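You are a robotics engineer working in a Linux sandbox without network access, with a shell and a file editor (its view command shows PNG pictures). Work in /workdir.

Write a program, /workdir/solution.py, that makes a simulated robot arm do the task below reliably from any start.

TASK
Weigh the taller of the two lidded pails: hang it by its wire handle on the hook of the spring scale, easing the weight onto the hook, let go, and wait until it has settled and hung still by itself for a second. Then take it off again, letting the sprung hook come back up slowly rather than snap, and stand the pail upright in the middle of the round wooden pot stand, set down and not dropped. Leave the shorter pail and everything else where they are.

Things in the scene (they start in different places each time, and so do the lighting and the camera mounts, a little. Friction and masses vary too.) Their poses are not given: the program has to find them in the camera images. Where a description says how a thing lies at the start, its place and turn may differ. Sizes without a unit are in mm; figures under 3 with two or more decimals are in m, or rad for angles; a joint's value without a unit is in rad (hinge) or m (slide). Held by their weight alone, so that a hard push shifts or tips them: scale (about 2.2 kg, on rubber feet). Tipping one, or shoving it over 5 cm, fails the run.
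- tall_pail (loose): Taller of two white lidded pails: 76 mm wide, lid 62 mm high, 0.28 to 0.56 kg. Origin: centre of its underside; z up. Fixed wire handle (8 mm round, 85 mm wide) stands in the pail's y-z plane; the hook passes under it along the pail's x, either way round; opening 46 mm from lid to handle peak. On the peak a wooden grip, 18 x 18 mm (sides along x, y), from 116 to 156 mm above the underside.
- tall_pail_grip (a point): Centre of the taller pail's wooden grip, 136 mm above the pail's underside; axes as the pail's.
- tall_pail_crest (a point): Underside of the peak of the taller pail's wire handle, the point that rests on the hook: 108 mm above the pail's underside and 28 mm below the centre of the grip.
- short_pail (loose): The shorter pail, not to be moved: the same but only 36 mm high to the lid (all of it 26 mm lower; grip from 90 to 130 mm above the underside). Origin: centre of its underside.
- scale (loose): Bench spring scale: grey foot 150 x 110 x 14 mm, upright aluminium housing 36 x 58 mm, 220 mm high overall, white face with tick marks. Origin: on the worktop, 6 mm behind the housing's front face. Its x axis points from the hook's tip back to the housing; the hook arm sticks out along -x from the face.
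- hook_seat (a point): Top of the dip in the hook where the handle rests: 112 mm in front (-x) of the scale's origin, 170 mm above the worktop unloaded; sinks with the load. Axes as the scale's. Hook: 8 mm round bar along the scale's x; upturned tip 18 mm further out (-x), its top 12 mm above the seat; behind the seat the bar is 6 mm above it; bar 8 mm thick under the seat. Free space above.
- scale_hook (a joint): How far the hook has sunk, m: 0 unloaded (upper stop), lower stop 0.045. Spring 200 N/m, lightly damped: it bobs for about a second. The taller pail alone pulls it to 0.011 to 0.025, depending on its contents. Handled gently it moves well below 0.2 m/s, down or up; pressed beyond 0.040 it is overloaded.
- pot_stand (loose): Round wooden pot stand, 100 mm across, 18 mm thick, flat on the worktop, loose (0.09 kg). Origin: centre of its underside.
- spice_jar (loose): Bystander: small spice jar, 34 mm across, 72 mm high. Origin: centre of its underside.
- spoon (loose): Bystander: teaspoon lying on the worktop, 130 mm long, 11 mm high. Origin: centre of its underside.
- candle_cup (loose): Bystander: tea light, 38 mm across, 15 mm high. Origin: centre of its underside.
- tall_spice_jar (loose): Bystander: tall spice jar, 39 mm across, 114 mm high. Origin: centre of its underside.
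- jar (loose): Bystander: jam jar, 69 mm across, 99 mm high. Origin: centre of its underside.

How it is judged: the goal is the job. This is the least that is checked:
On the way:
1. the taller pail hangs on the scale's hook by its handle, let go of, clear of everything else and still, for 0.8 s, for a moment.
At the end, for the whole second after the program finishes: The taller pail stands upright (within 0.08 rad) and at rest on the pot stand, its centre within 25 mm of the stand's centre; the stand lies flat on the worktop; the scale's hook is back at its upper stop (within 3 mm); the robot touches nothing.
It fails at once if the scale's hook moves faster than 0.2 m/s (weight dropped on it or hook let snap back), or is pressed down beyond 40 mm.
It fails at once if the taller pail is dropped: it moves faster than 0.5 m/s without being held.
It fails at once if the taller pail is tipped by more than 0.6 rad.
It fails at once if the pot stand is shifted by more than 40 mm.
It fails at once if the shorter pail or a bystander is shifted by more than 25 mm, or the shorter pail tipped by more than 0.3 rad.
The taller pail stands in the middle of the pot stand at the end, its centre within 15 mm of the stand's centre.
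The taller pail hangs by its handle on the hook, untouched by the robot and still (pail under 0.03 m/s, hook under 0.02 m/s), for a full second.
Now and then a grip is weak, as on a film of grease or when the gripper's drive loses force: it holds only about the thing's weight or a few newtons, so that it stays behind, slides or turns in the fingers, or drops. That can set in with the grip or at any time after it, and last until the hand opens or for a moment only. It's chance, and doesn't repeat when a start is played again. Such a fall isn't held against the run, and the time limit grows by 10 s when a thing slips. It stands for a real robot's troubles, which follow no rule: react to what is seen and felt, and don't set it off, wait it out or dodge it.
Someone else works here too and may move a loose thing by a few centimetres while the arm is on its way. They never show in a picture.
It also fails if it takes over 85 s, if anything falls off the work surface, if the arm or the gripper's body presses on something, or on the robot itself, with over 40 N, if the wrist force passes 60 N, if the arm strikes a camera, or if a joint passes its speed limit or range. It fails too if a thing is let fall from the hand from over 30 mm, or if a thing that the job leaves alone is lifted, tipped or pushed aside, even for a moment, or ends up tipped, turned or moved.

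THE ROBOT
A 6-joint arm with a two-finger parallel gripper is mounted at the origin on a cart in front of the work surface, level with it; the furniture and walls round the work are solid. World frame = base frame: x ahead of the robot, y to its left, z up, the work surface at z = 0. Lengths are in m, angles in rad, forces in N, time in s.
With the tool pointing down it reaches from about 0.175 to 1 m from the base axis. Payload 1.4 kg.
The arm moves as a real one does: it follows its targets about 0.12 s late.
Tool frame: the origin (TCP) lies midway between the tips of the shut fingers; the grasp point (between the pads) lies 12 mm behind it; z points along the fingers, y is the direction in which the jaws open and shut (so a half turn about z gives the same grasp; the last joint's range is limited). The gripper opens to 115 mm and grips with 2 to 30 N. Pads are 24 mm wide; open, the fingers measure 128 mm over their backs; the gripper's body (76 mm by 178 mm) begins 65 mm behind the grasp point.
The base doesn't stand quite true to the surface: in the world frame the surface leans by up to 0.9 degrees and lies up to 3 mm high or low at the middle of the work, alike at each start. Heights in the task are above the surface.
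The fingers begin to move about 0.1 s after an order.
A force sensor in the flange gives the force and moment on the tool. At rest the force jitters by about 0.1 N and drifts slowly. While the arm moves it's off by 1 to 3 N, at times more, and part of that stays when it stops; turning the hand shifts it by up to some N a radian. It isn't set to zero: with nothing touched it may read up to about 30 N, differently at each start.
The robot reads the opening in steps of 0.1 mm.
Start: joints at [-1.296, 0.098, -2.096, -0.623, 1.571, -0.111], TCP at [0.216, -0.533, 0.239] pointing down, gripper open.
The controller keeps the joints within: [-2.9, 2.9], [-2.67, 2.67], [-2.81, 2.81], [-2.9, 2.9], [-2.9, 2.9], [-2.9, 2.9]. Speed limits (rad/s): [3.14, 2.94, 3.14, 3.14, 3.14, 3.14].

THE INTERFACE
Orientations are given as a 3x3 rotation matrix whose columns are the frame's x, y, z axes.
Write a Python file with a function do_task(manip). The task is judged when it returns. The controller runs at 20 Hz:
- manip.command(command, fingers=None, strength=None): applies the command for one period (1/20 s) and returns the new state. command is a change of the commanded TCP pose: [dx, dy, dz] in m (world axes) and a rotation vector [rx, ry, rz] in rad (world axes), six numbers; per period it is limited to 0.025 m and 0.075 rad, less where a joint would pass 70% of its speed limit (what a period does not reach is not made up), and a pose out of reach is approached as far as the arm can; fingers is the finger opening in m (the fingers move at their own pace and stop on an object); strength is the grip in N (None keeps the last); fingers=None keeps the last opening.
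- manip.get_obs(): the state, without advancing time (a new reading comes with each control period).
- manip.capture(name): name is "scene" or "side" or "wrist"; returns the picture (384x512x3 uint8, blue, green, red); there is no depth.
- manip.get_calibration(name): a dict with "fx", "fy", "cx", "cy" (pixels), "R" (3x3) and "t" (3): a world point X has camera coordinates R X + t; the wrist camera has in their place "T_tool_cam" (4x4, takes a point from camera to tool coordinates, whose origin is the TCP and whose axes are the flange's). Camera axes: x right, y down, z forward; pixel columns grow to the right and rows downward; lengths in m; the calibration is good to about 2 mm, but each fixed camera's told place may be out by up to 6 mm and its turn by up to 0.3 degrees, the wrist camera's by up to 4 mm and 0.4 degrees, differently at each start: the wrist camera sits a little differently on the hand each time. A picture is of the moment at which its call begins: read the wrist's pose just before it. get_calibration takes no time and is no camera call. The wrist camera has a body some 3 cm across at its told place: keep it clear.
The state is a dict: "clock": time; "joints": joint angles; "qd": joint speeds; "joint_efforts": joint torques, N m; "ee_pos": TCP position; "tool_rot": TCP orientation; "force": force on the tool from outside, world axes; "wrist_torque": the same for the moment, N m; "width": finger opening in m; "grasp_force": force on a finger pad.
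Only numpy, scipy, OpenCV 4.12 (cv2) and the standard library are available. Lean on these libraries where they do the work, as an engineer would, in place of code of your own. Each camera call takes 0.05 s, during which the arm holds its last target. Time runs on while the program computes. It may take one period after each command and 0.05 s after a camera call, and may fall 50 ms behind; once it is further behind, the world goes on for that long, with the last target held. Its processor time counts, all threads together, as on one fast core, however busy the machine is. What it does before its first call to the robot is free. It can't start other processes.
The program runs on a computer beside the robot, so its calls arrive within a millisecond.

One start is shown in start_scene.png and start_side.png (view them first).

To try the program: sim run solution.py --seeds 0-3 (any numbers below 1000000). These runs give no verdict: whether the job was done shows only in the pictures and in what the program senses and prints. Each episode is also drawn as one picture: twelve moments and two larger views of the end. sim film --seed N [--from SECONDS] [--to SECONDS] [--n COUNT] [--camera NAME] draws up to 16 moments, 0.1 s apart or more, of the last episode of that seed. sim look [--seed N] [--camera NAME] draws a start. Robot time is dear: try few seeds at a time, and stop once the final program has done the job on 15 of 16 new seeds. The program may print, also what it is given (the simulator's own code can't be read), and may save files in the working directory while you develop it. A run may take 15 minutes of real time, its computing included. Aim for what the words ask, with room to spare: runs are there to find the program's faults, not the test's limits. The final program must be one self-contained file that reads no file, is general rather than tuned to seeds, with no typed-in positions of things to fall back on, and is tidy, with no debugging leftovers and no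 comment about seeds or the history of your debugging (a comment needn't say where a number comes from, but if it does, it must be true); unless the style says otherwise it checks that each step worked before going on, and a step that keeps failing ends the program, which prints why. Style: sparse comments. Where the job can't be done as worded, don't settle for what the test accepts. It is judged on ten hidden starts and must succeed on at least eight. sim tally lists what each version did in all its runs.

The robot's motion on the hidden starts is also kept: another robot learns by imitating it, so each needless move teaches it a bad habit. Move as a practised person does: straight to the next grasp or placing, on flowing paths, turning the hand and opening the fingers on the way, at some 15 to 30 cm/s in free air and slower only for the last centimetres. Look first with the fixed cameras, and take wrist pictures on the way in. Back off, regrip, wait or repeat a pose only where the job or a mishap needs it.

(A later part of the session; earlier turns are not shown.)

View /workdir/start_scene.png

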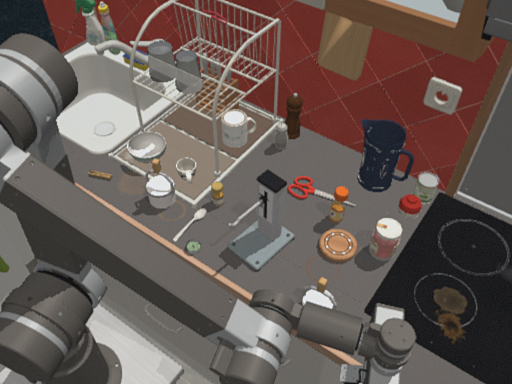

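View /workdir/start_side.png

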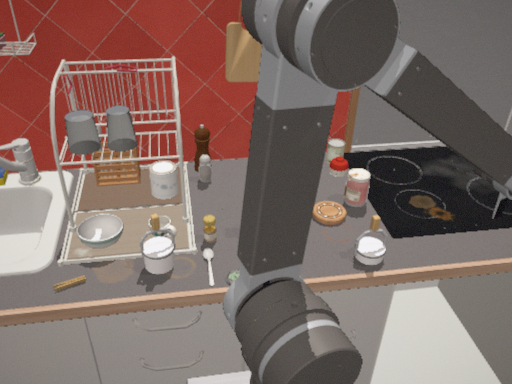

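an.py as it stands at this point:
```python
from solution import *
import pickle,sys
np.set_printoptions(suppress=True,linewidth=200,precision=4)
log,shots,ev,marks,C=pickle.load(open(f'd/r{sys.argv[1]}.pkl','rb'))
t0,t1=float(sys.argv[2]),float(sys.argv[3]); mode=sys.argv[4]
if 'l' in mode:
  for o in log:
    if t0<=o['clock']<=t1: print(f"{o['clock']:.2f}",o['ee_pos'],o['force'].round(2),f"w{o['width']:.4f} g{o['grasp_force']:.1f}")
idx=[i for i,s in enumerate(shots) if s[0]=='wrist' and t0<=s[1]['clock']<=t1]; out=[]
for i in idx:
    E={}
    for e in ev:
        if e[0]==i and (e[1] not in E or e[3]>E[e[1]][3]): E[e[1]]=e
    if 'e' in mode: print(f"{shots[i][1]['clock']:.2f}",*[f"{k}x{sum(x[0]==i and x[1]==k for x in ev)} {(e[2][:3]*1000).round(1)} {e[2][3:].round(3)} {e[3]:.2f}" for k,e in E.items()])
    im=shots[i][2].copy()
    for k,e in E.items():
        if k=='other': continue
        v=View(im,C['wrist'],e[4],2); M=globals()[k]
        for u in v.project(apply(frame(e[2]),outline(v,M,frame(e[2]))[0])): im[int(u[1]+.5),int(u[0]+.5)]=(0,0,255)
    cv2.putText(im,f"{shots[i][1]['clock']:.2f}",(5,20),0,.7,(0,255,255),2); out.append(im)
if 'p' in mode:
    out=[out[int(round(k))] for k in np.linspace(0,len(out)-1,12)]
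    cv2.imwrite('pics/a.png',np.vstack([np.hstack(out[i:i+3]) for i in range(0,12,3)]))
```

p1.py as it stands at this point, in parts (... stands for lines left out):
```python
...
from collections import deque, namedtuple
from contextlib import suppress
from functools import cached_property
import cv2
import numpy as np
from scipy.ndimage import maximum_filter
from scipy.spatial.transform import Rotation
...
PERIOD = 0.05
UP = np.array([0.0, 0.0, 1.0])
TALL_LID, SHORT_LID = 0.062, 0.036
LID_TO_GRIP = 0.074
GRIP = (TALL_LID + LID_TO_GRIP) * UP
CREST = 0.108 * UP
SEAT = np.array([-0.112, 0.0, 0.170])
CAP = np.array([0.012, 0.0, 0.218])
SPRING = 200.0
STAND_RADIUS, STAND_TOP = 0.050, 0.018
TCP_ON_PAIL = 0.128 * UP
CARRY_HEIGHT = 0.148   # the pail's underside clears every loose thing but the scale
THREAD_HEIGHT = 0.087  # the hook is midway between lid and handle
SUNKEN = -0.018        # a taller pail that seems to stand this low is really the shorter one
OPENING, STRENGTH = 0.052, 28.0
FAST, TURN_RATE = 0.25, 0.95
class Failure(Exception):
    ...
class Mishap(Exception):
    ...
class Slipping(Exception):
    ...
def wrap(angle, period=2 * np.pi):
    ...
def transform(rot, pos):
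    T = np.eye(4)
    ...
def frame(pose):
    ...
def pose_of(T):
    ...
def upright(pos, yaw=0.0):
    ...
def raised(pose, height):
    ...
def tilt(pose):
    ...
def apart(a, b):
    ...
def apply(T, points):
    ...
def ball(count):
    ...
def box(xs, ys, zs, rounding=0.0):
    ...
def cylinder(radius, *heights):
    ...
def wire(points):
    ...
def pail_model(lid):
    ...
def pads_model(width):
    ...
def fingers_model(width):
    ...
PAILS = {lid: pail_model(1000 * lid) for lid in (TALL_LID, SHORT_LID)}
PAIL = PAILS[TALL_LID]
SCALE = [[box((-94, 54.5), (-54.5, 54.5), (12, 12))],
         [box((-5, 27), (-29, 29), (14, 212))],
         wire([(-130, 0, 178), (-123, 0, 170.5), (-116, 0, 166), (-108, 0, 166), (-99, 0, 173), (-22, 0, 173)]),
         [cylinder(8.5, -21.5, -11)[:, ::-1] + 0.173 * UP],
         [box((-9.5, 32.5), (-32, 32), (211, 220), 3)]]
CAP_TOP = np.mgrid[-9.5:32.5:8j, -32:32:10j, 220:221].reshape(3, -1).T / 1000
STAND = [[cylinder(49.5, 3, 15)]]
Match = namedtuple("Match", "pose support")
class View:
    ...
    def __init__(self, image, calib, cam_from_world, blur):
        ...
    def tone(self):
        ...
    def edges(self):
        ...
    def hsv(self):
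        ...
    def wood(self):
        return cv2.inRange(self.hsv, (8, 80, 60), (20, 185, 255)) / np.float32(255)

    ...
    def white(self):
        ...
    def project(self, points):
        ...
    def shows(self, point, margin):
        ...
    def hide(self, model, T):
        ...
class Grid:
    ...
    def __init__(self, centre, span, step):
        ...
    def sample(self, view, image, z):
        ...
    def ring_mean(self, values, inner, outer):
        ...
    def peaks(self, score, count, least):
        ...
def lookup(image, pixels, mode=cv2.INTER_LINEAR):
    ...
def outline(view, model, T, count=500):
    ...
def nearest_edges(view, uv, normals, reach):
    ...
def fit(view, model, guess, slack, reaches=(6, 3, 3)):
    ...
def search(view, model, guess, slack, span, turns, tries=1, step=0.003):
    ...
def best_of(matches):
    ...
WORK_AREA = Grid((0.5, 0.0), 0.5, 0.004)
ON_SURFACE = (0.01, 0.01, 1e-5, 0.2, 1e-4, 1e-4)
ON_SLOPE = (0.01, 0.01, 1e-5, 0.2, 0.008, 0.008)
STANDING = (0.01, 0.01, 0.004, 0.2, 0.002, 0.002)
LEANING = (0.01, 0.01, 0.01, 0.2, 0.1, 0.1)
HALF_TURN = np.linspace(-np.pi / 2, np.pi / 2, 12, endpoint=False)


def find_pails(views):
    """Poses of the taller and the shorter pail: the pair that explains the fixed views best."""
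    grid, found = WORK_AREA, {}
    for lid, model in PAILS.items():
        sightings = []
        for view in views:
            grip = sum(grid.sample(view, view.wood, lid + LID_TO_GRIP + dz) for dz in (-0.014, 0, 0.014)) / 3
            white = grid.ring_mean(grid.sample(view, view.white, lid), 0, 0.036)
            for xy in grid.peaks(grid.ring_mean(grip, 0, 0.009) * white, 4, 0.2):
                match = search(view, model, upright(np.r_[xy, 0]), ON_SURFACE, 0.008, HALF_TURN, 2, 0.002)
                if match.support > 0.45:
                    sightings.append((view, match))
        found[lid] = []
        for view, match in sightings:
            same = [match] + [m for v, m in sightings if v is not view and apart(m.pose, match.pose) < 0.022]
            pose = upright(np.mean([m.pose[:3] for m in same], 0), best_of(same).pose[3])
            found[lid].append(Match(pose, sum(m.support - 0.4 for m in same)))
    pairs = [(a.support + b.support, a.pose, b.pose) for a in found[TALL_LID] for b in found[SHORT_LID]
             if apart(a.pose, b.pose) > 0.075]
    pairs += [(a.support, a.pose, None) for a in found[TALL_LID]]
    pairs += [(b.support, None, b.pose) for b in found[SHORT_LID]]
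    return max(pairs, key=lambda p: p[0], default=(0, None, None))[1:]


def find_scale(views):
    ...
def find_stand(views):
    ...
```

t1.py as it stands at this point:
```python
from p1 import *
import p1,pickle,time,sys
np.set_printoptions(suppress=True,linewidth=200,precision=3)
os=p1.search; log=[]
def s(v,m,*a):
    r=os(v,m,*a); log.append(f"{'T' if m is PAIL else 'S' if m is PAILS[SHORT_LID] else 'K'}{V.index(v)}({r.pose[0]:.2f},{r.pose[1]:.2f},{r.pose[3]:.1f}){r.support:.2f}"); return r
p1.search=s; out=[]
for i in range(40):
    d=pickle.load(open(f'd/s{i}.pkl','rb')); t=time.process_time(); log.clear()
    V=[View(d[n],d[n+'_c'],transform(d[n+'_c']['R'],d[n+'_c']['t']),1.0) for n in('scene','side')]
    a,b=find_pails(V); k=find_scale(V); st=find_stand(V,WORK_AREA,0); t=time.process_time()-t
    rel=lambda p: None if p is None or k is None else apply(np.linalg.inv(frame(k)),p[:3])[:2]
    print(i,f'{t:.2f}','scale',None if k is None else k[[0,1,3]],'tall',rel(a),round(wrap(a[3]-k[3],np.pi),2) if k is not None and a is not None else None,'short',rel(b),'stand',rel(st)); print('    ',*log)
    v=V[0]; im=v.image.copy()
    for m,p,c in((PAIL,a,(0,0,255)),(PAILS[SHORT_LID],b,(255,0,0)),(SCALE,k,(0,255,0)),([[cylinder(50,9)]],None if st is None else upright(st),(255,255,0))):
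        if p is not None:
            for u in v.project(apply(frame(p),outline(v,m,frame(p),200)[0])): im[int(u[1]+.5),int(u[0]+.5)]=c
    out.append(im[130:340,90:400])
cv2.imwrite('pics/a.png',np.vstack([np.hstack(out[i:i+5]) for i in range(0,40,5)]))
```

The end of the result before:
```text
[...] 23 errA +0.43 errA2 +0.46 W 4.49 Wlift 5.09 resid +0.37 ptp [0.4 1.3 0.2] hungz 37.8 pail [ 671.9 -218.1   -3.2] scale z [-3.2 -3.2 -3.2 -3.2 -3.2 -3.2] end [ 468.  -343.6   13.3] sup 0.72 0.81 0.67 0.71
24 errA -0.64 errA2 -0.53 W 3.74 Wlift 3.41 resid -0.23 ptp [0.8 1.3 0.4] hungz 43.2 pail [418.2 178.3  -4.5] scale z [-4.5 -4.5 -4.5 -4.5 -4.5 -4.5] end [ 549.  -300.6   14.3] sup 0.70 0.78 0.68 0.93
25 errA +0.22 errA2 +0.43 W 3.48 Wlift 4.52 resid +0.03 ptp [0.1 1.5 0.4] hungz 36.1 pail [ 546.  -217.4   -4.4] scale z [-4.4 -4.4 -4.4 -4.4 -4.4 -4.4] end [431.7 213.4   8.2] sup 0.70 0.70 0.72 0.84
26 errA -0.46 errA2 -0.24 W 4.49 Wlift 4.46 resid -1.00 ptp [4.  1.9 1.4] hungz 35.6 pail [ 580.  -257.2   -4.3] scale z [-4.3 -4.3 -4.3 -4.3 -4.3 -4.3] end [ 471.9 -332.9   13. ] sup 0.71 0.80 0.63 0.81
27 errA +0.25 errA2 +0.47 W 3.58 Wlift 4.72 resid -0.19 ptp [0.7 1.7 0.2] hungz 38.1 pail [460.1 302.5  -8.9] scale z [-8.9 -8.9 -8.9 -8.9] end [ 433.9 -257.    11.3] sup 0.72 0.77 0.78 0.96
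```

```bash
cd /workdir; python3 an.py 21 5.5 8 e; python3 an.py 21 3.5 11 p; python3 an.py 20 9.4 10.4 l;echo; python3 an.py 26 7.6 9.9 l; python3 an.py 26 6 7.5 e; python3 -c "
import pickle,cv2,numpy as np
d=pickle.load(open('d/s24.pkl','rb'))
cv2.imwrite('pics/b.png',np.vstack([cv2.resize(d[n][150:330,120:400],None,fx=4,fy=4,interpolation=cv2.INTER_CUBIC) for n in('scene','side')]))"
```

View /workdir/pics/a.png

View /workdir/pics/b.png

```text
5.62 PAILx1 [ 482.5 -276.8   98.6] [-0.666 -0.006  0.011] 0.84
5.87 PAILx1 [ 471.8 -263.2  144. ] [-0.66  -0.013  0.007] 0.85
6.12 PAILx1 [ 430.5 -216.2  145.1] [-0.631 -0.005  0.006] 0.82 SCALEx3 [ 528.8 -158.4   -5.4] [-0.527 -0.011  0.004] 0.81
6.37 PAILx1 [ 389.2 -170.   145. ] [-0.596 -0.006  0.006] 0.84 SCALEx1 [ 529.6 -158.4   -5.4] [-0.526 -0.01   0.003] 0.71
6.62 PAILx1 [ 350.1 -129.1  144.1] [-0.555 -0.007  0.005] 0.84 SCALEx3 [ 529.6 -158.4   -5.4] [-0.524 -0.004  0.001] 0.66
6.92 PAILx1 [346.8 -91.2 118. ] [-0.529 -0.016  0.007] 0.84 SCALEx3 [ 529.8 -158.4   -5.4] [-0.533 -0.007  0.003] 0.68
7.17 PAILx1 [361.  -76.6  85. ] [-0.526 -0.005  0.007] 0.84 SCALEx1 [ 529.5 -158.6   -5.4] [-0.531 -0.01   0.001] 0.74
7.42 PAILx1 [391.1 -79.   81.6] [-0.53  -0.005  0.008] 0.83 SCALEx1 [ 529.6 -159.    -5.4] [-0.534 -0.003  0.   ] 0.70
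7.67 PAILx1 [414.5 -89.9  82.2] [-0.531 -0.004  0.007] 0.81
7.92 PAILx1 [ 432.1 -100.4   79.7] [-0.535 -0.006  0.005] 0.80
9.43 [ 0.5856 -0.0265  0.1696] [ 7.31 -8.04  3.39] w0.0179 g27.9
9.47 [ 0.5855 -0.0265  0.1691] [ 7.5  -7.89  3.17] w0.0179 g27.9
9.53 [ 0.5855 -0.0265  0.169 ] [ 7.1  -7.79  3.38] w0.0179 g27.9
9.57 [ 0.5855 -0.0265  0.169 ] [ 7.3  -7.88  3.3 ] w0.0179 g27.9
9.68 [ 0.5855 -0.0264  0.1691] [ 7.61 -8.04  3.21] w0.0179 g27.9
9.72 [ 0.5853 -0.0264  0.1692] [ 7.61 -8.28  2.96] w0.0181 g2.0
9.78 [ 0.5852 -0.0264  0.1695] [ 7.43 -7.83  3.03] w0.0181 g2.0
9.82 [ 0.5851 -0.0264  0.1699] [ 7.3  -7.61  2.74] w0.0181 g2.0
9.88 [ 0.585  -0.0264  0.1702] [ 7.2  -7.99  2.64] w0.0181 g2.0
9.93 [ 0.5849 -0.0263  0.1704] [ 7.1  -8.13  2.65] w0.0181 g1.0
9.97 [ 0.5848 -0.0263  0.1705] [ 6.37 -7.77  2.77] w0.0182 g0.5
10.03 [ 0.5848 -0.0263  0.1705] [ 6.65 -7.79  2.66] w0.0182 g0.3
10.07 [ 0.5847 -0.0262  0.1705] [ 6.56 -7.42  2.18] w0.0183 g0.1
10.12 [ 0.5848 -0.0263  0.1706] [ 6.54 -7.84  2.37] w0.0183 g0.1
10.18 [ 0.5849 -0.0263  0.1706] [ 6.14 -7.5   2.18] w0.0218 g0.0
10.22 [ 0.5849 -0.0263  0.1707] [ 6.71 -7.53  2.32] w0.0282 g0.0
10.28 [ 0.585  -0.0263  0.1708] [ 6.5 -7.6  2.2] w0.0357 g0.0
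10.32 [ 0.5851 -0.0263  0.1708] [ 6.47 -7.67  2.11] w0.0434 g0.0

7.61 [ 0.4362 -0.0815  0.2113] [ 5.45 -2.29 -9.28] w0.0178 g28.0
7.66 [ 0.4394 -0.0817  0.2106] [ 4.79 -1.94 -9.13] w0.0178 g28.0
7.71 [ 0.4417 -0.0818  0.2095] [ 4.93 -1.2  -8.48] w0.0178 g28.0
7.76 [ 0.4432 -0.0819  0.2077] [ 4.52 -1.75 -9.24] w0.0178 g28.0
7.86 [ 0.4443 -0.0819  0.2024] [ 5.51 -1.24 -9.18] w0.0178 g28.0
7.91 [ 0.444  -0.0818  0.1994] [ 5.16 -1.68 -9.95] w0.0178 g28.0
7.96 [ 0.4438 -0.0817  0.1966] [  5.84  -2.09 -11.16] w0.0178 g28.0
8.01 [ 0.4437 -0.0817  0.194 ] [ 5.33 -2.24 -9.86] w0.0178 g28.0
8.11 [ 0.4434 -0.0816  0.1895] [ 5.03 -2.06 -8.93] w0.0178 g28.0
8.16 [ 0.4435 -0.0816  0.1881] [ 4.39 -2.57 -9.38] w0.0178 g28.0
8.21 [ 0.4439 -0.0817  0.1871] [ 4.54 -2.69 -8.87] w0.0178 g28.0
8.26 [ 0.4442 -0.0818  0.1859] [ 4.46 -2.7  -8.52] w0.0178 g28.0
8.36 [ 0.4443 -0.0818  0.1828] [ 3.93 -2.24 -8.56] w0.0178 g28.0
8.41 [ 0.4441 -0.0817  0.1813] [ 3.58 -2.35 -7.96] w0.0178 g28.0
8.46 [ 0.4442 -0.0818  0.1799] [ 3.5  -1.76 -7.01] w0.0178 g28.0
8.51 [ 0.4442 -0.0818  0.1783] [ 3.74 -1.9  -7.02] w0.0178 g28.0
8.61 [ 0.4442 -0.0818  0.175 ] [ 4.14 -2.52 -6.84] w0.0178 g28.0
8.66 [ 0.4442 -0.0818  0.1737] [ 2.79 -2.42 -6.07] w0.0178 g28.0
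8.71 [ 0.4443 -0.0818  0.1723] [ 2.54 -2.3  -5.43] w0.0178 g28.0
8.76 [ 0.4443 -0.0818  0.1709] [ 2.78 -2.53 -5.43] w0.0178 g28.0
8.86 [ 0.4443 -0.0818  0.1688] [ 3.13 -2.84 -5.76] w0.0178 g28.0
8.91 [ 0.4443 -0.0818  0.1683] [ 2.49 -2.9  -5.69] w0.0178 g28.0
8.96 [ 0.4443 -0.0818  0.1682] [ 2.11 -2.55 -5.57] w0.0178 g28.0
9.01 [ 0.4443 -0.0818  0.1682] [ 2.07 -2.83 -5.57] w0.0178 g28.0
9.11 [ 0.4443 -0.0817  0.1682] [ 2.26 -3.19 -5.44] w0.0178 g28.0
9.16 [ 0.4444 -0.0817  0.1683] [ 3.68 -2.55 -5.57] w0.0179 g2.0
9.21 [ 0.4444 -0.0817  0.1683] [ 3.58 -2.68 -5.52] w0.0179 g2.0
9.26 [ 0.4445 -0.0817  0.1683] [ 3.05 -2.94 -5.63] w0.0179 g2.0
9.31 [ 0.4446 -0.0817  0.1684] [ 3.26 -2.7  -5.71] w0.0179 g2.0
9.36 [ 0.4448 -0.0817  0.1685] [ 3.64 -2.79 -5.64] w0.0179 g1.5
9.41 [ 0.445  -0.0817  0.1688] [ 4.96 -2.84 -5.61] w0.0181 g0.6
9.46 [ 0.4451 -0.0817  0.1688] [ 4.78 -2.23 -4.64] w0.0181 g0.2
9.51 [ 0.4451 -0.0817  0.1687] [ 4.96 -2.29 -4.59] w0.0182 g0.1
9.56 [ 0.4451 -0.0817  0.1686] [ 4.8  -2.14 -4.65] w0.0182 g0.0
9.61 [ 0.4451 -0.0817  0.1684] [ 5.1  -2.16 -4.57] w0.0217 g0.0
9.66 [ 0.445  -0.0817  0.1683] [ 4.78 -2.27 -4.41] w0.0281 g0.0
9.71 [ 0.4449 -0.0816  0.1681] [ 4.88 -1.98 -4.41] w0.0356 g0.0
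9.76 [ 0.4448 -0.0816  0.168 ] [ 5.16 -2.31 -4.23] w0.0432 g0.0
6.01 PAILx1 [ 456.5 -189.4  145.8] [-0.393 -0.025  0.001] 0.75 SCALEx3 [550.7 -85.1  -4.3] [-0.021 -0.001 -0.004] 0.48
6.26 PAILx1 [ 402.5 -156.9  145.6] [-0.219 -0.023  0.003] 0.72 SCALEx3 [550.7 -82.2  -4.3] [-0.022 -0.028 -0.006] 0.50
6.51 PAILx1 [ 359.8 -126.5  141.2] [-0.08  -0.027 -0.001] 0.75 SCALEx3 [554.5 -85.4  -4.3] [-0.027 -0.003 -0.004] 0.59
6.71 PAILx1 [ 354.1 -107.3  116.9] [-0.049 -0.028  0.002] 0.76 SCALEx3 [555.6 -86.7  -4.3] [-0.038  0.001 -0.007] 0.64
6.96 PAILx1 [366.6 -91.1  86.2] [-0.036 -0.019  0.004] 0.75 SCALEx1 [557.2 -85.7  -4.3] [-0.033 -0.015 -0.007] 0.72
7.21 PAILx1 [396.9 -81.4  83.5] [-0.032 -0.02   0.004] 0.71 SCALEx1 [557.6 -85.8  -4.3] [-0.028 -0.011 -0.007] 0.77
```

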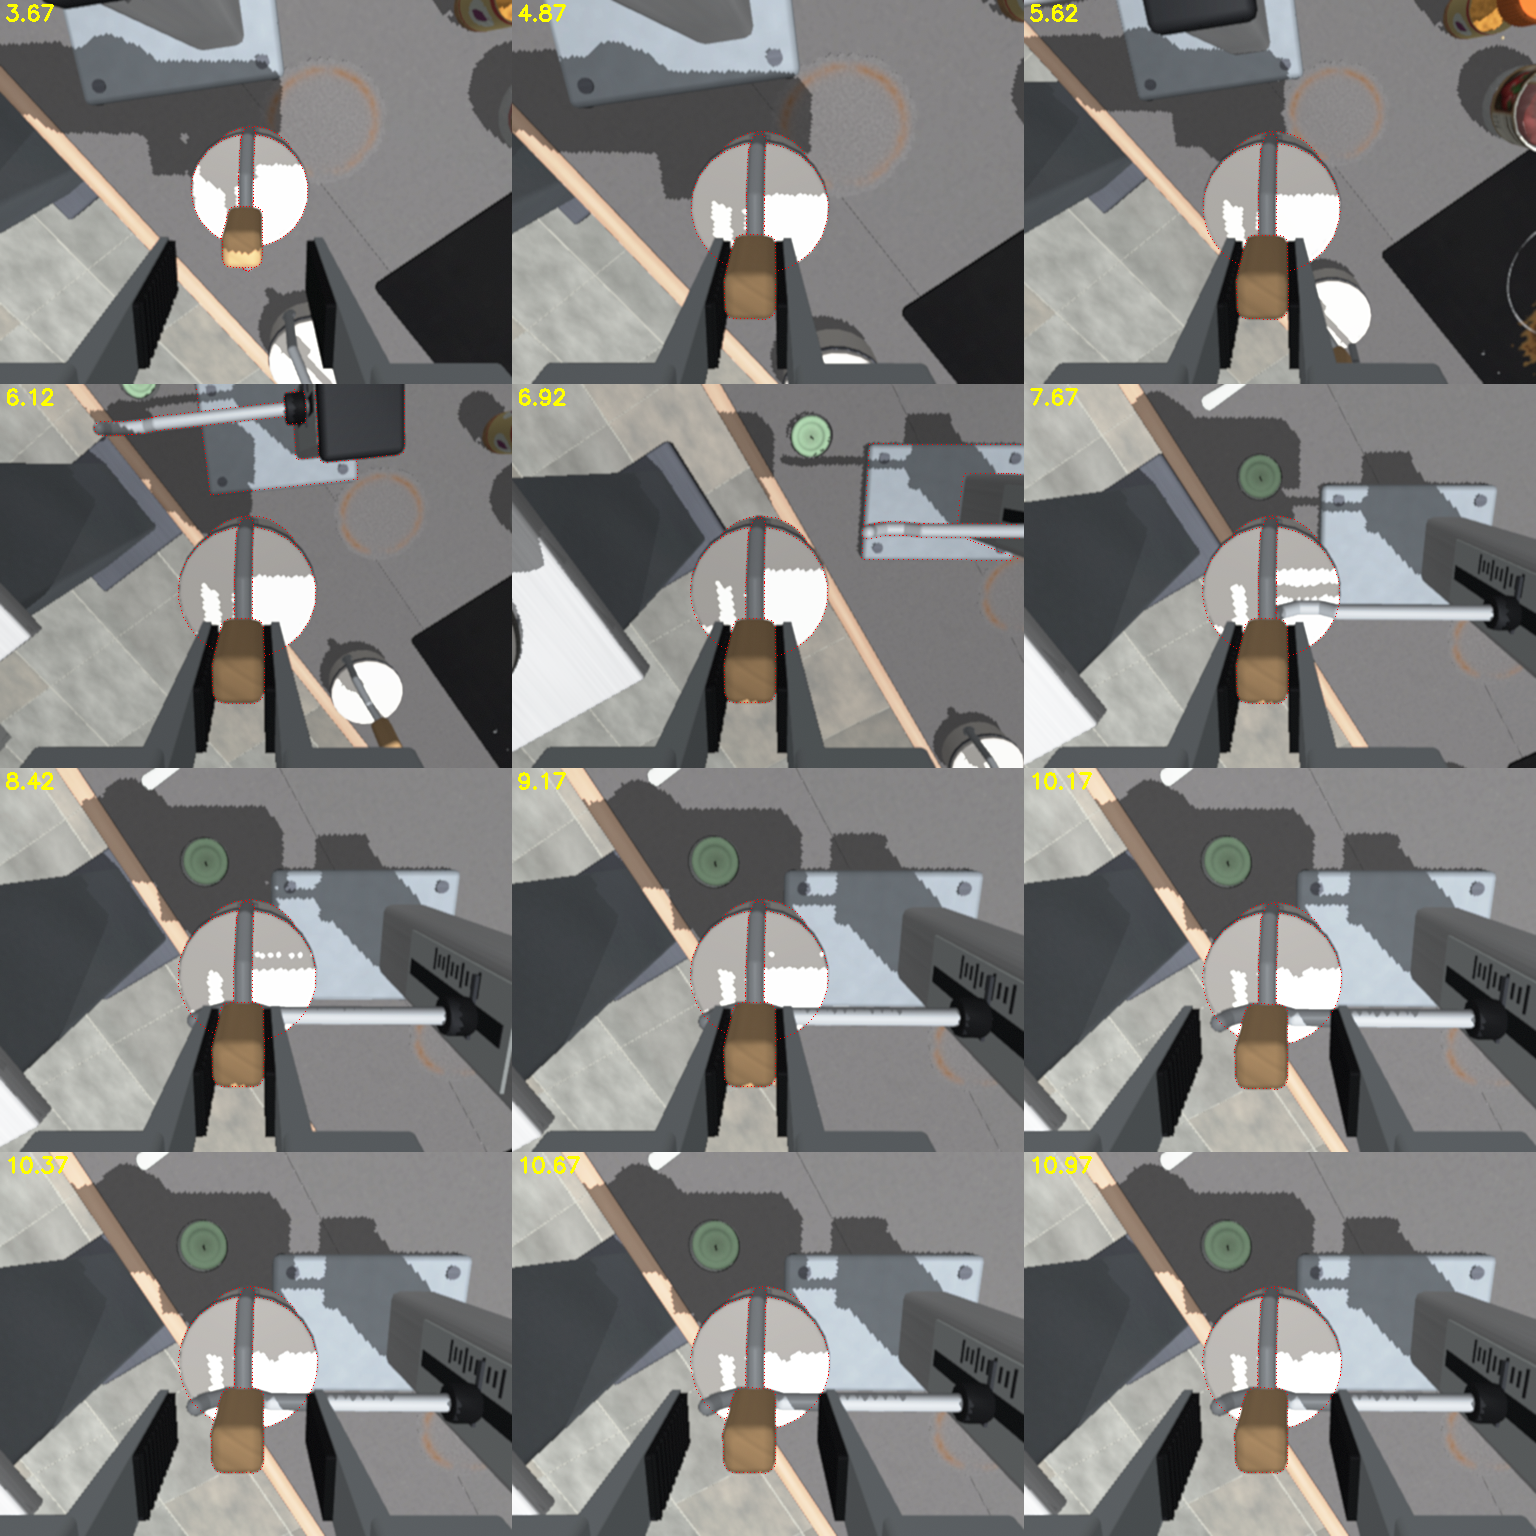

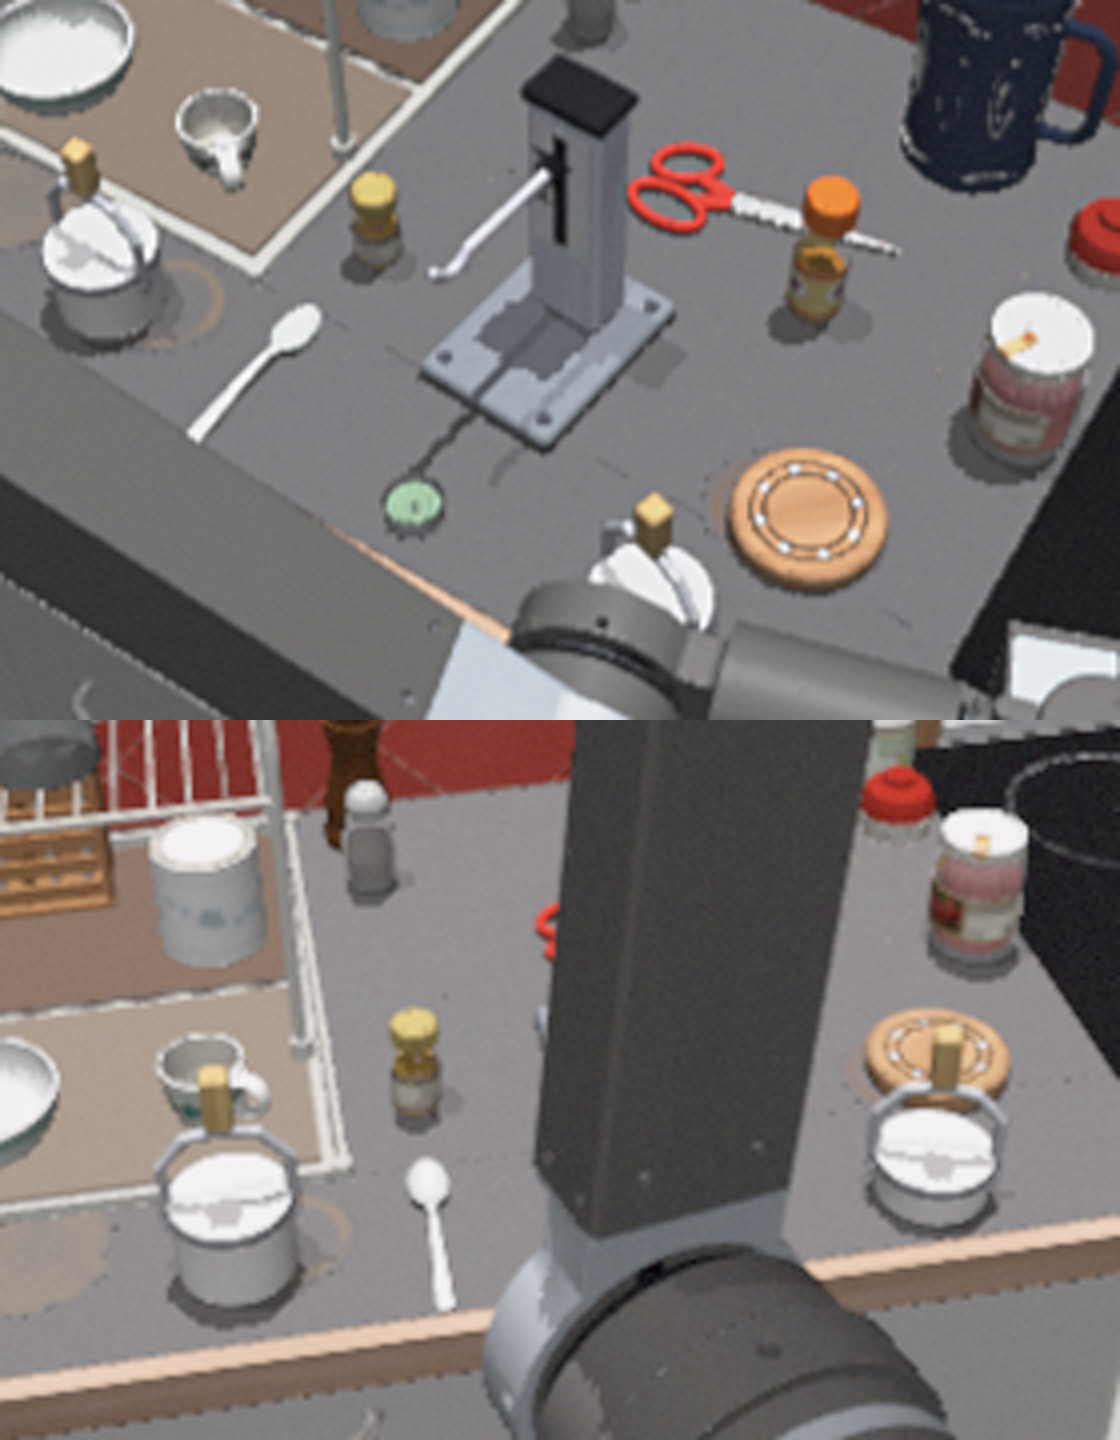

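```bash
cd /workdir; python3 - <<'E'
s=open('p1.py').read()
s=s.replace("(8, 80, 60), (20, 185, 255)","(8, 80, 55), (23, 205, 255)")
s=s.replace('''def find_pails(views):''','''def tallness(view, pose, lid):
    """From 1, if the pail's wall runs on unbroken past where the shorter one's ends, down to -1."""
    eye = np.linalg.inv(view.T)[:3, 3] - pose[:3]
    a, depth = np.meshgrid(np.arctan2(eye[1], eye[0]) + np.linspace(-0.6, 0.6, 7), np.linspace(0.022, 0.052, 10))
    wall = pose[:3] + np.stack([0.0365 * np.cos(a), 0.0365 * np.sin(a), lid - depth], -1)
    shade = lookup(view.tone, view.project(wall)).mean(2)
    return np.clip((0.9 - np.median(np.ptp(shade, axis=0))) / 0.5, -1, 1)


def find_pails(views):''')
s=s.replace('''                    sightings.append((view, match))''','''                    wall = tallness(view, match.pose, lid) * (1 if lid == TALL_LID else -1)
                    sightings.append((view, Match(match.pose, match.support - 0.4 + 0.1 * wall)))''')
s=s.replace("sum(m.support - 0.4 for m in same)","sum(m.support - 8 * apart(m.pose, pose) for m in same)")
open('p1.py','w').write(s)
E
cat > t1.py <<'E'
from p1 import *
import p1,pickle,time,sys,glob
np.set_printoptions(suppress=True,linewidth=200,precision=3)
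ot=p1.tallness; log=[]
def s(v,p,l):
    r=ot(v,p,l); log.append(f"{'T' if l==TALL_LID else 'S'}{V.index(v)}({p[0]:.2f},{p[1]:.2f}){r:+.1f}"); return r
p1.tallness=s; out=[]
A,B=int(sys.argv[1]),int(sys.argv[2])
for i in range(A,B):
    d=pickle.load(open(f'd/s{i}.pkl','rb')); log.clear()
    V=[View(d[n],d[n+'_c'],transform(d[n+'_c']['R'],d[n+'_c']['t']),1.0) for n in('scene','side')]
    a,b=find_pails(V); k=find_scale(V); st=find_stand(V)
    if len(sys.argv)>3 or any(x is None for x in(a,b,k,st)): print(i,*[None if x is None else x[:2] for x in (a,b)],k is None,st is None,*[l for l in log if l[0]=='T'])
    v=V[0]; im=v.image.copy()
    for m,p,c in((PAIL,a,(0,0,255)),(PAILS[SHORT_LID],b,(255,0,0)),(SCALE,k,(0,255,0)),(STAND,st,(255,255,0))):
        if p is not None:
            for u in v.project(apply(frame(p),outline(v,m,frame(p),200)[0])): im[int(u[1]+.5),int(u[0]+.5)]=c
    im=im[130:340,90:400]
    for j,p in enumerate((a,b)):
        if p is not None: im[130:,60*j:60*j+60]=cv2.getRectSubPix(V[1].image,(60,80),tuple(V[1].project(p[:3]+.06*UP)))
    out.append(im)
cv2.imwrite('pics/b.png',np.vstack([np.hstack(out[i:i+5]) for i in range(0,B-A,5)]))
E
python3 t1.py 0 40 v; python3 an.py 26 5.7 8.6 p; for s in 3 20 21 22 23 24 25 26 27; do python3 an.py $s 0 0.2 e; done
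```

View /workdir/pics/a.png

```text
0 [ 0.515 -0.162] [0.457 0.3  ] False False T0(0.51,-0.16)+1.0 T1(0.43,0.30)-1.0
1 [0.444 0.297] [ 0.617 -0.242] False False T0(0.60,-0.25)-1.0 T0(0.45,0.30)+1.0 T0(0.83,0.22)+1.0 T1(0.44,0.30)+1.0
2 [ 0.477 -0.318] [ 0.619 -0.296] False False T0(0.59,-0.30)-1.0 T0(0.47,-0.32)+0.3 T1(0.48,-0.32)+1.0 T1(0.58,-0.28)-1.0
3 [ 0.668 -0.208] [ 0.466 -0.332] False False T0(0.67,-0.21)+0.8 T0(0.83,0.22)+1.0 T1(0.44,-0.32)-0.3
4 [0.445 0.217] [ 0.599 -0.283] False False T0(0.58,-0.29)-1.0 T0(0.45,0.22)+0.5 T0(0.82,0.22)+1.0 T1(0.56,-0.27)-1.0 T1(0.44,0.22)+1.0
5 [ 0.529 -0.272] [0.435 0.205] False False T0(0.53,-0.27)+1.0 T0(0.42,0.18)+0.1 T1(0.53,-0.27)+1.0 T1(0.40,0.21)-1.0
6 [0.478 0.299] [ 0.489 -0.335] False False T0(0.48,0.30)+1.0 T0(0.47,-0.34)+0.2 T1(0.46,-0.32)-1.0 T1(0.48,0.30)+1.0
7 [ 0.56  -0.337] [ 0.435 -0.27 ] False False T0(0.56,-0.34)+1.0 T1(0.56,-0.33)+1.0 T1(0.40,-0.26)-1.0
8 [0.437 0.162] [ 0.593 -0.25 ] False False T0(0.57,-0.26)-0.8 T0(0.44,0.16)+1.0 T1(0.43,0.16)+1.0
9 [0.461 0.304] [ 0.438 -0.288] False False T0(0.47,0.30)+1.0 T0(0.43,-0.30)-1.0 T1(0.40,-0.27)-1.0 T1(0.45,0.31)+1.0
10 [ 0.686 -0.19 ] [ 0.417 -0.314] False False T0(0.69,-0.19)+1.0 T1(0.39,-0.30)-1.0
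11 [ 0.63  -0.253] [0.423 0.302] False False T0(0.63,-0.25)+1.0 T0(0.40,0.27)-1.0 T0(0.82,0.22)+1.0 T1(0.40,0.30)-1.0
12 [0.421 0.243] [ 0.651 -0.181] False False T0(0.63,-0.19)-0.3 T0(0.83,0.22)+1.0 T0(0.89,0.26)+1.0 T1(0.42,0.24)+1.0
13 [0.44  0.286] [ 0.528 -0.305] False False T0(0.51,-0.31)-0.9 T0(0.44,0.29)+1.0 T0(0.83,0.23)+1.0 T1(0.49,-0.29)-1.0 T1(0.43,0.29)+1.0
14 [ 0.476 -0.344] [ 0.611 -0.271] False False T0(0.59,-0.28)-1.0 T0(0.48,-0.34)+0.6 T0(0.89,0.26)-0.5 T1(0.48,-0.34)+1.0
15 [ 0.518 -0.235] [0.451 0.241] False False T0(0.52,-0.24)+1.0 T0(0.44,0.22)+0.6 T0(0.84,0.22)+1.0 T0(0.89,0.25)+0.5 T1(0.51,-0.23)+1.0 T1(0.41,0.24)-0.6
16 [0.449 0.143] [ 0.577 -0.303] False False T0(0.56,-0.31)-1.0 T0(0.45,0.14)+0.5 T0(0.84,0.23)+1.0 T0(0.89,0.26)+1.0 T1(0.54,-0.29)-1.0 T1(0.45,0.14)+1.0
17 [ 0.564 -0.333] [0.415 0.203] False False T0(0.57,-0.33)+1.0 T0(0.41,0.19)-1.0 T0(0.84,0.23)+1.0 T1(0.56,-0.34)+1.0 T1(0.38,0.20)-1.0
18 [ 0.585 -0.328] [ 0.441 -0.351] False False T0(0.59,-0.33)+1.0 T0(0.84,0.22)+1.0 T1(0.58,-0.32)+0.9 T1(0.41,-0.33)-0.7
19 [0.413 0.281] [ 0.601 -0.291] False False T0(0.58,-0.30)-0.1 T0(0.41,0.28)+1.0 T0(0.82,0.23)+1.0 T1(0.57,-0.27)-1.0 T1(0.42,0.29)+1.0
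20 [ 0.442 -0.391] [ 0.558 -0.327] False False T0(0.54,-0.33)-1.0 T0(0.84,0.23)-1.0 T1(0.44,-0.39)+1.0 T1(0.53,-0.31)-1.0
21 [ 0.485 -0.273] [ 0.41  -0.419] False False T0(0.49,-0.27)+1.0 T0(0.84,0.23)+1.0 T1(0.38,-0.40)-1.0 T1(0.46,-0.27)+1.0
22 [ 0.461 -0.21 ] [0.434 0.274] False False T0(0.42,0.25)-1.0 T0(0.82,0.22)+1.0 T0(0.46,-0.21)+1.0 T0(0.87,0.25)+0.0 T1(0.46,-0.21)+1.0 T1(0.40,0.27)-0.4
23 [ 0.648 -0.233] [0.461 0.292] False False T0(0.65,-0.23)+1.0 T0(0.45,0.27)-1.0 T1(0.42,0.29)-1.0
24 [0.441 0.187] [ 0.428 -0.253] False False T0(0.44,0.19)+0.9 T0(0.41,-0.26)-1.0 T1(0.40,-0.24)-1.0 T1(0.44,0.19)+1.0
25 [ 0.539 -0.218] [ 0.435 -0.386] False False T0(0.54,-0.22)+1.0 T0(0.83,0.22)+1.0 T1(0.40,-0.37)-1.0 T1(0.54,-0.21)+1.0
26 [ 0.572 -0.251] [0.439 0.288] False False T0(0.57,-0.25)+1.0 T0(0.42,0.27)-1.0 T1(0.57,-0.25)+1.0 T1(0.41,0.28)-1.0
27 [0.475 0.282] [ 0.632 -0.302] False False T0(0.62,-0.31)+0.2 T0(0.48,0.28)+1.0 T0(0.83,0.23)+1.0 T0(0.88,0.25)+0.7 T1(0.47,0.28)+0.9 T1(0.59,-0.29)-1.0
28 [ 0.567 -0.217] [ 0.436 -0.304] False False T0(0.82,0.22)+1.0 T0(0.57,-0.22)+1.0 T0(0.42,-0.31)+0.3 T0(0.88,0.25)+0.3 T1(0.40,-0.28)-1.0
29 [ 0.616 -0.223] [0.433 0.192] False False T0(0.43,0.17)-0.9 T0(0.62,-0.22)+1.0 T0(0.84,0.22)+1.0 T1(0.39,0.20)-1.0
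30 [0.473 0.292] [ 0.434 -0.294] False False T0(0.48,0.29)+0.9 T0(0.84,0.22)+1.0 T0(0.89,0.25)+0.4 T1(0.47,0.30)+1.0 T1(0.40,-0.28)-1.0
31 [ 0.524 -0.283] [ 0.436 -0.363] False False T0(0.53,-0.28)+1.0 T1(0.52,-0.28)+1.0 T1(0.40,-0.34)-1.0
32 [ 0.504 -0.22 ] [ 0.63  -0.279] False False T0(0.50,-0.22)+0.9 T0(0.61,-0.29)-0.2 T1(0.50,-0.22)+1.0
33 [ 0.573 -0.268] [ 0.421 -0.337] False False T0(0.58,-0.27)+1.0 T0(0.84,0.22)+1.0 T1(0.39,-0.32)-1.0 T1(0.57,-0.26)+1.0
34 [ 0.537 -0.291] [0.433 0.309] False False T0(0.54,-0.29)+1.0 T0(0.42,0.29)-0.2 T0(0.83,0.23)+1.0 T1(0.53,-0.29)+1.0 T1(0.40,0.31)-1.0
35 [0.423 0.267] [ 0.45 -0.21] False False T0(0.44,-0.23)-1.0 T0(0.43,0.26)+0.9 T0(0.84,0.21)+1.0 T1(0.42,0.27)+0.8 T1(0.41,-0.19)-1.0
36 [0.481 0.255] [ 0.473 -0.347] False False T0(0.48,0.26)+1.0 T0(0.84,0.23)+1.0 T0(0.46,-0.35)-0.0 T1(0.44,-0.33)-1.0 T1(0.48,0.26)+1.0
37 [ 0.456 -0.36 ] [0.431 0.253] False False T0(0.45,-0.36)+0.1 T0(0.42,0.23)-1.0 T0(0.88,0.25)+0.2 T1(0.46,-0.36)+1.0 T1(0.40,0.26)-1.0
38 [0.48  0.187] [ 0.558 -0.284] False False T0(0.48,0.18)+1.0 T0(0.54,-0.29)-1.0 T0(0.88,0.24)+0.6 T1(0.48,0.19)+1.0 T1(0.52,-0.27)-1.0
39 [0.479 0.293] [ 0.607 -0.237] False False T0(0.59,-0.25)+0.3 T0(0.48,0.29)+1.0 T0(0.84,0.22)+1.0
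0.10 otherx1 [ 1.  -1.9 -2.3] [-0.001 -0.003  0.003] 0.91
0.10 otherx1 [ 0.7 -1.8 -2.1] [-0.001 -0.006  0.006] 0.90
0.10 otherx1 [ 2.1 -1.8 -1.7] [-0.003 -0.    -0.004] 0.88
0.10 otherx1 [-0.6 -1.4  0.6] [-0.005  0.    -0.001] 0.88
0.10 otherx1 [-0.2 -1.6 -3.8] [-0.001 -0.004 -0.004] 0.90
0.10 otherx1 [ 3.7 -4.2  2.5] [ 0.015 -0.001  0.008] 0.66
0.10 otherx1 [-1.1 -4.5 -1.1] [-0.002 -0.001  0.003] 0.89
0.10 otherx1 [-2.3 -2.8 -1.8] [ 0.003 -0.005  0.002] 0.90
0.10 otherx1 [1.  0.5 0.8] [-0.003 -0.    -0.004] 0.90
```

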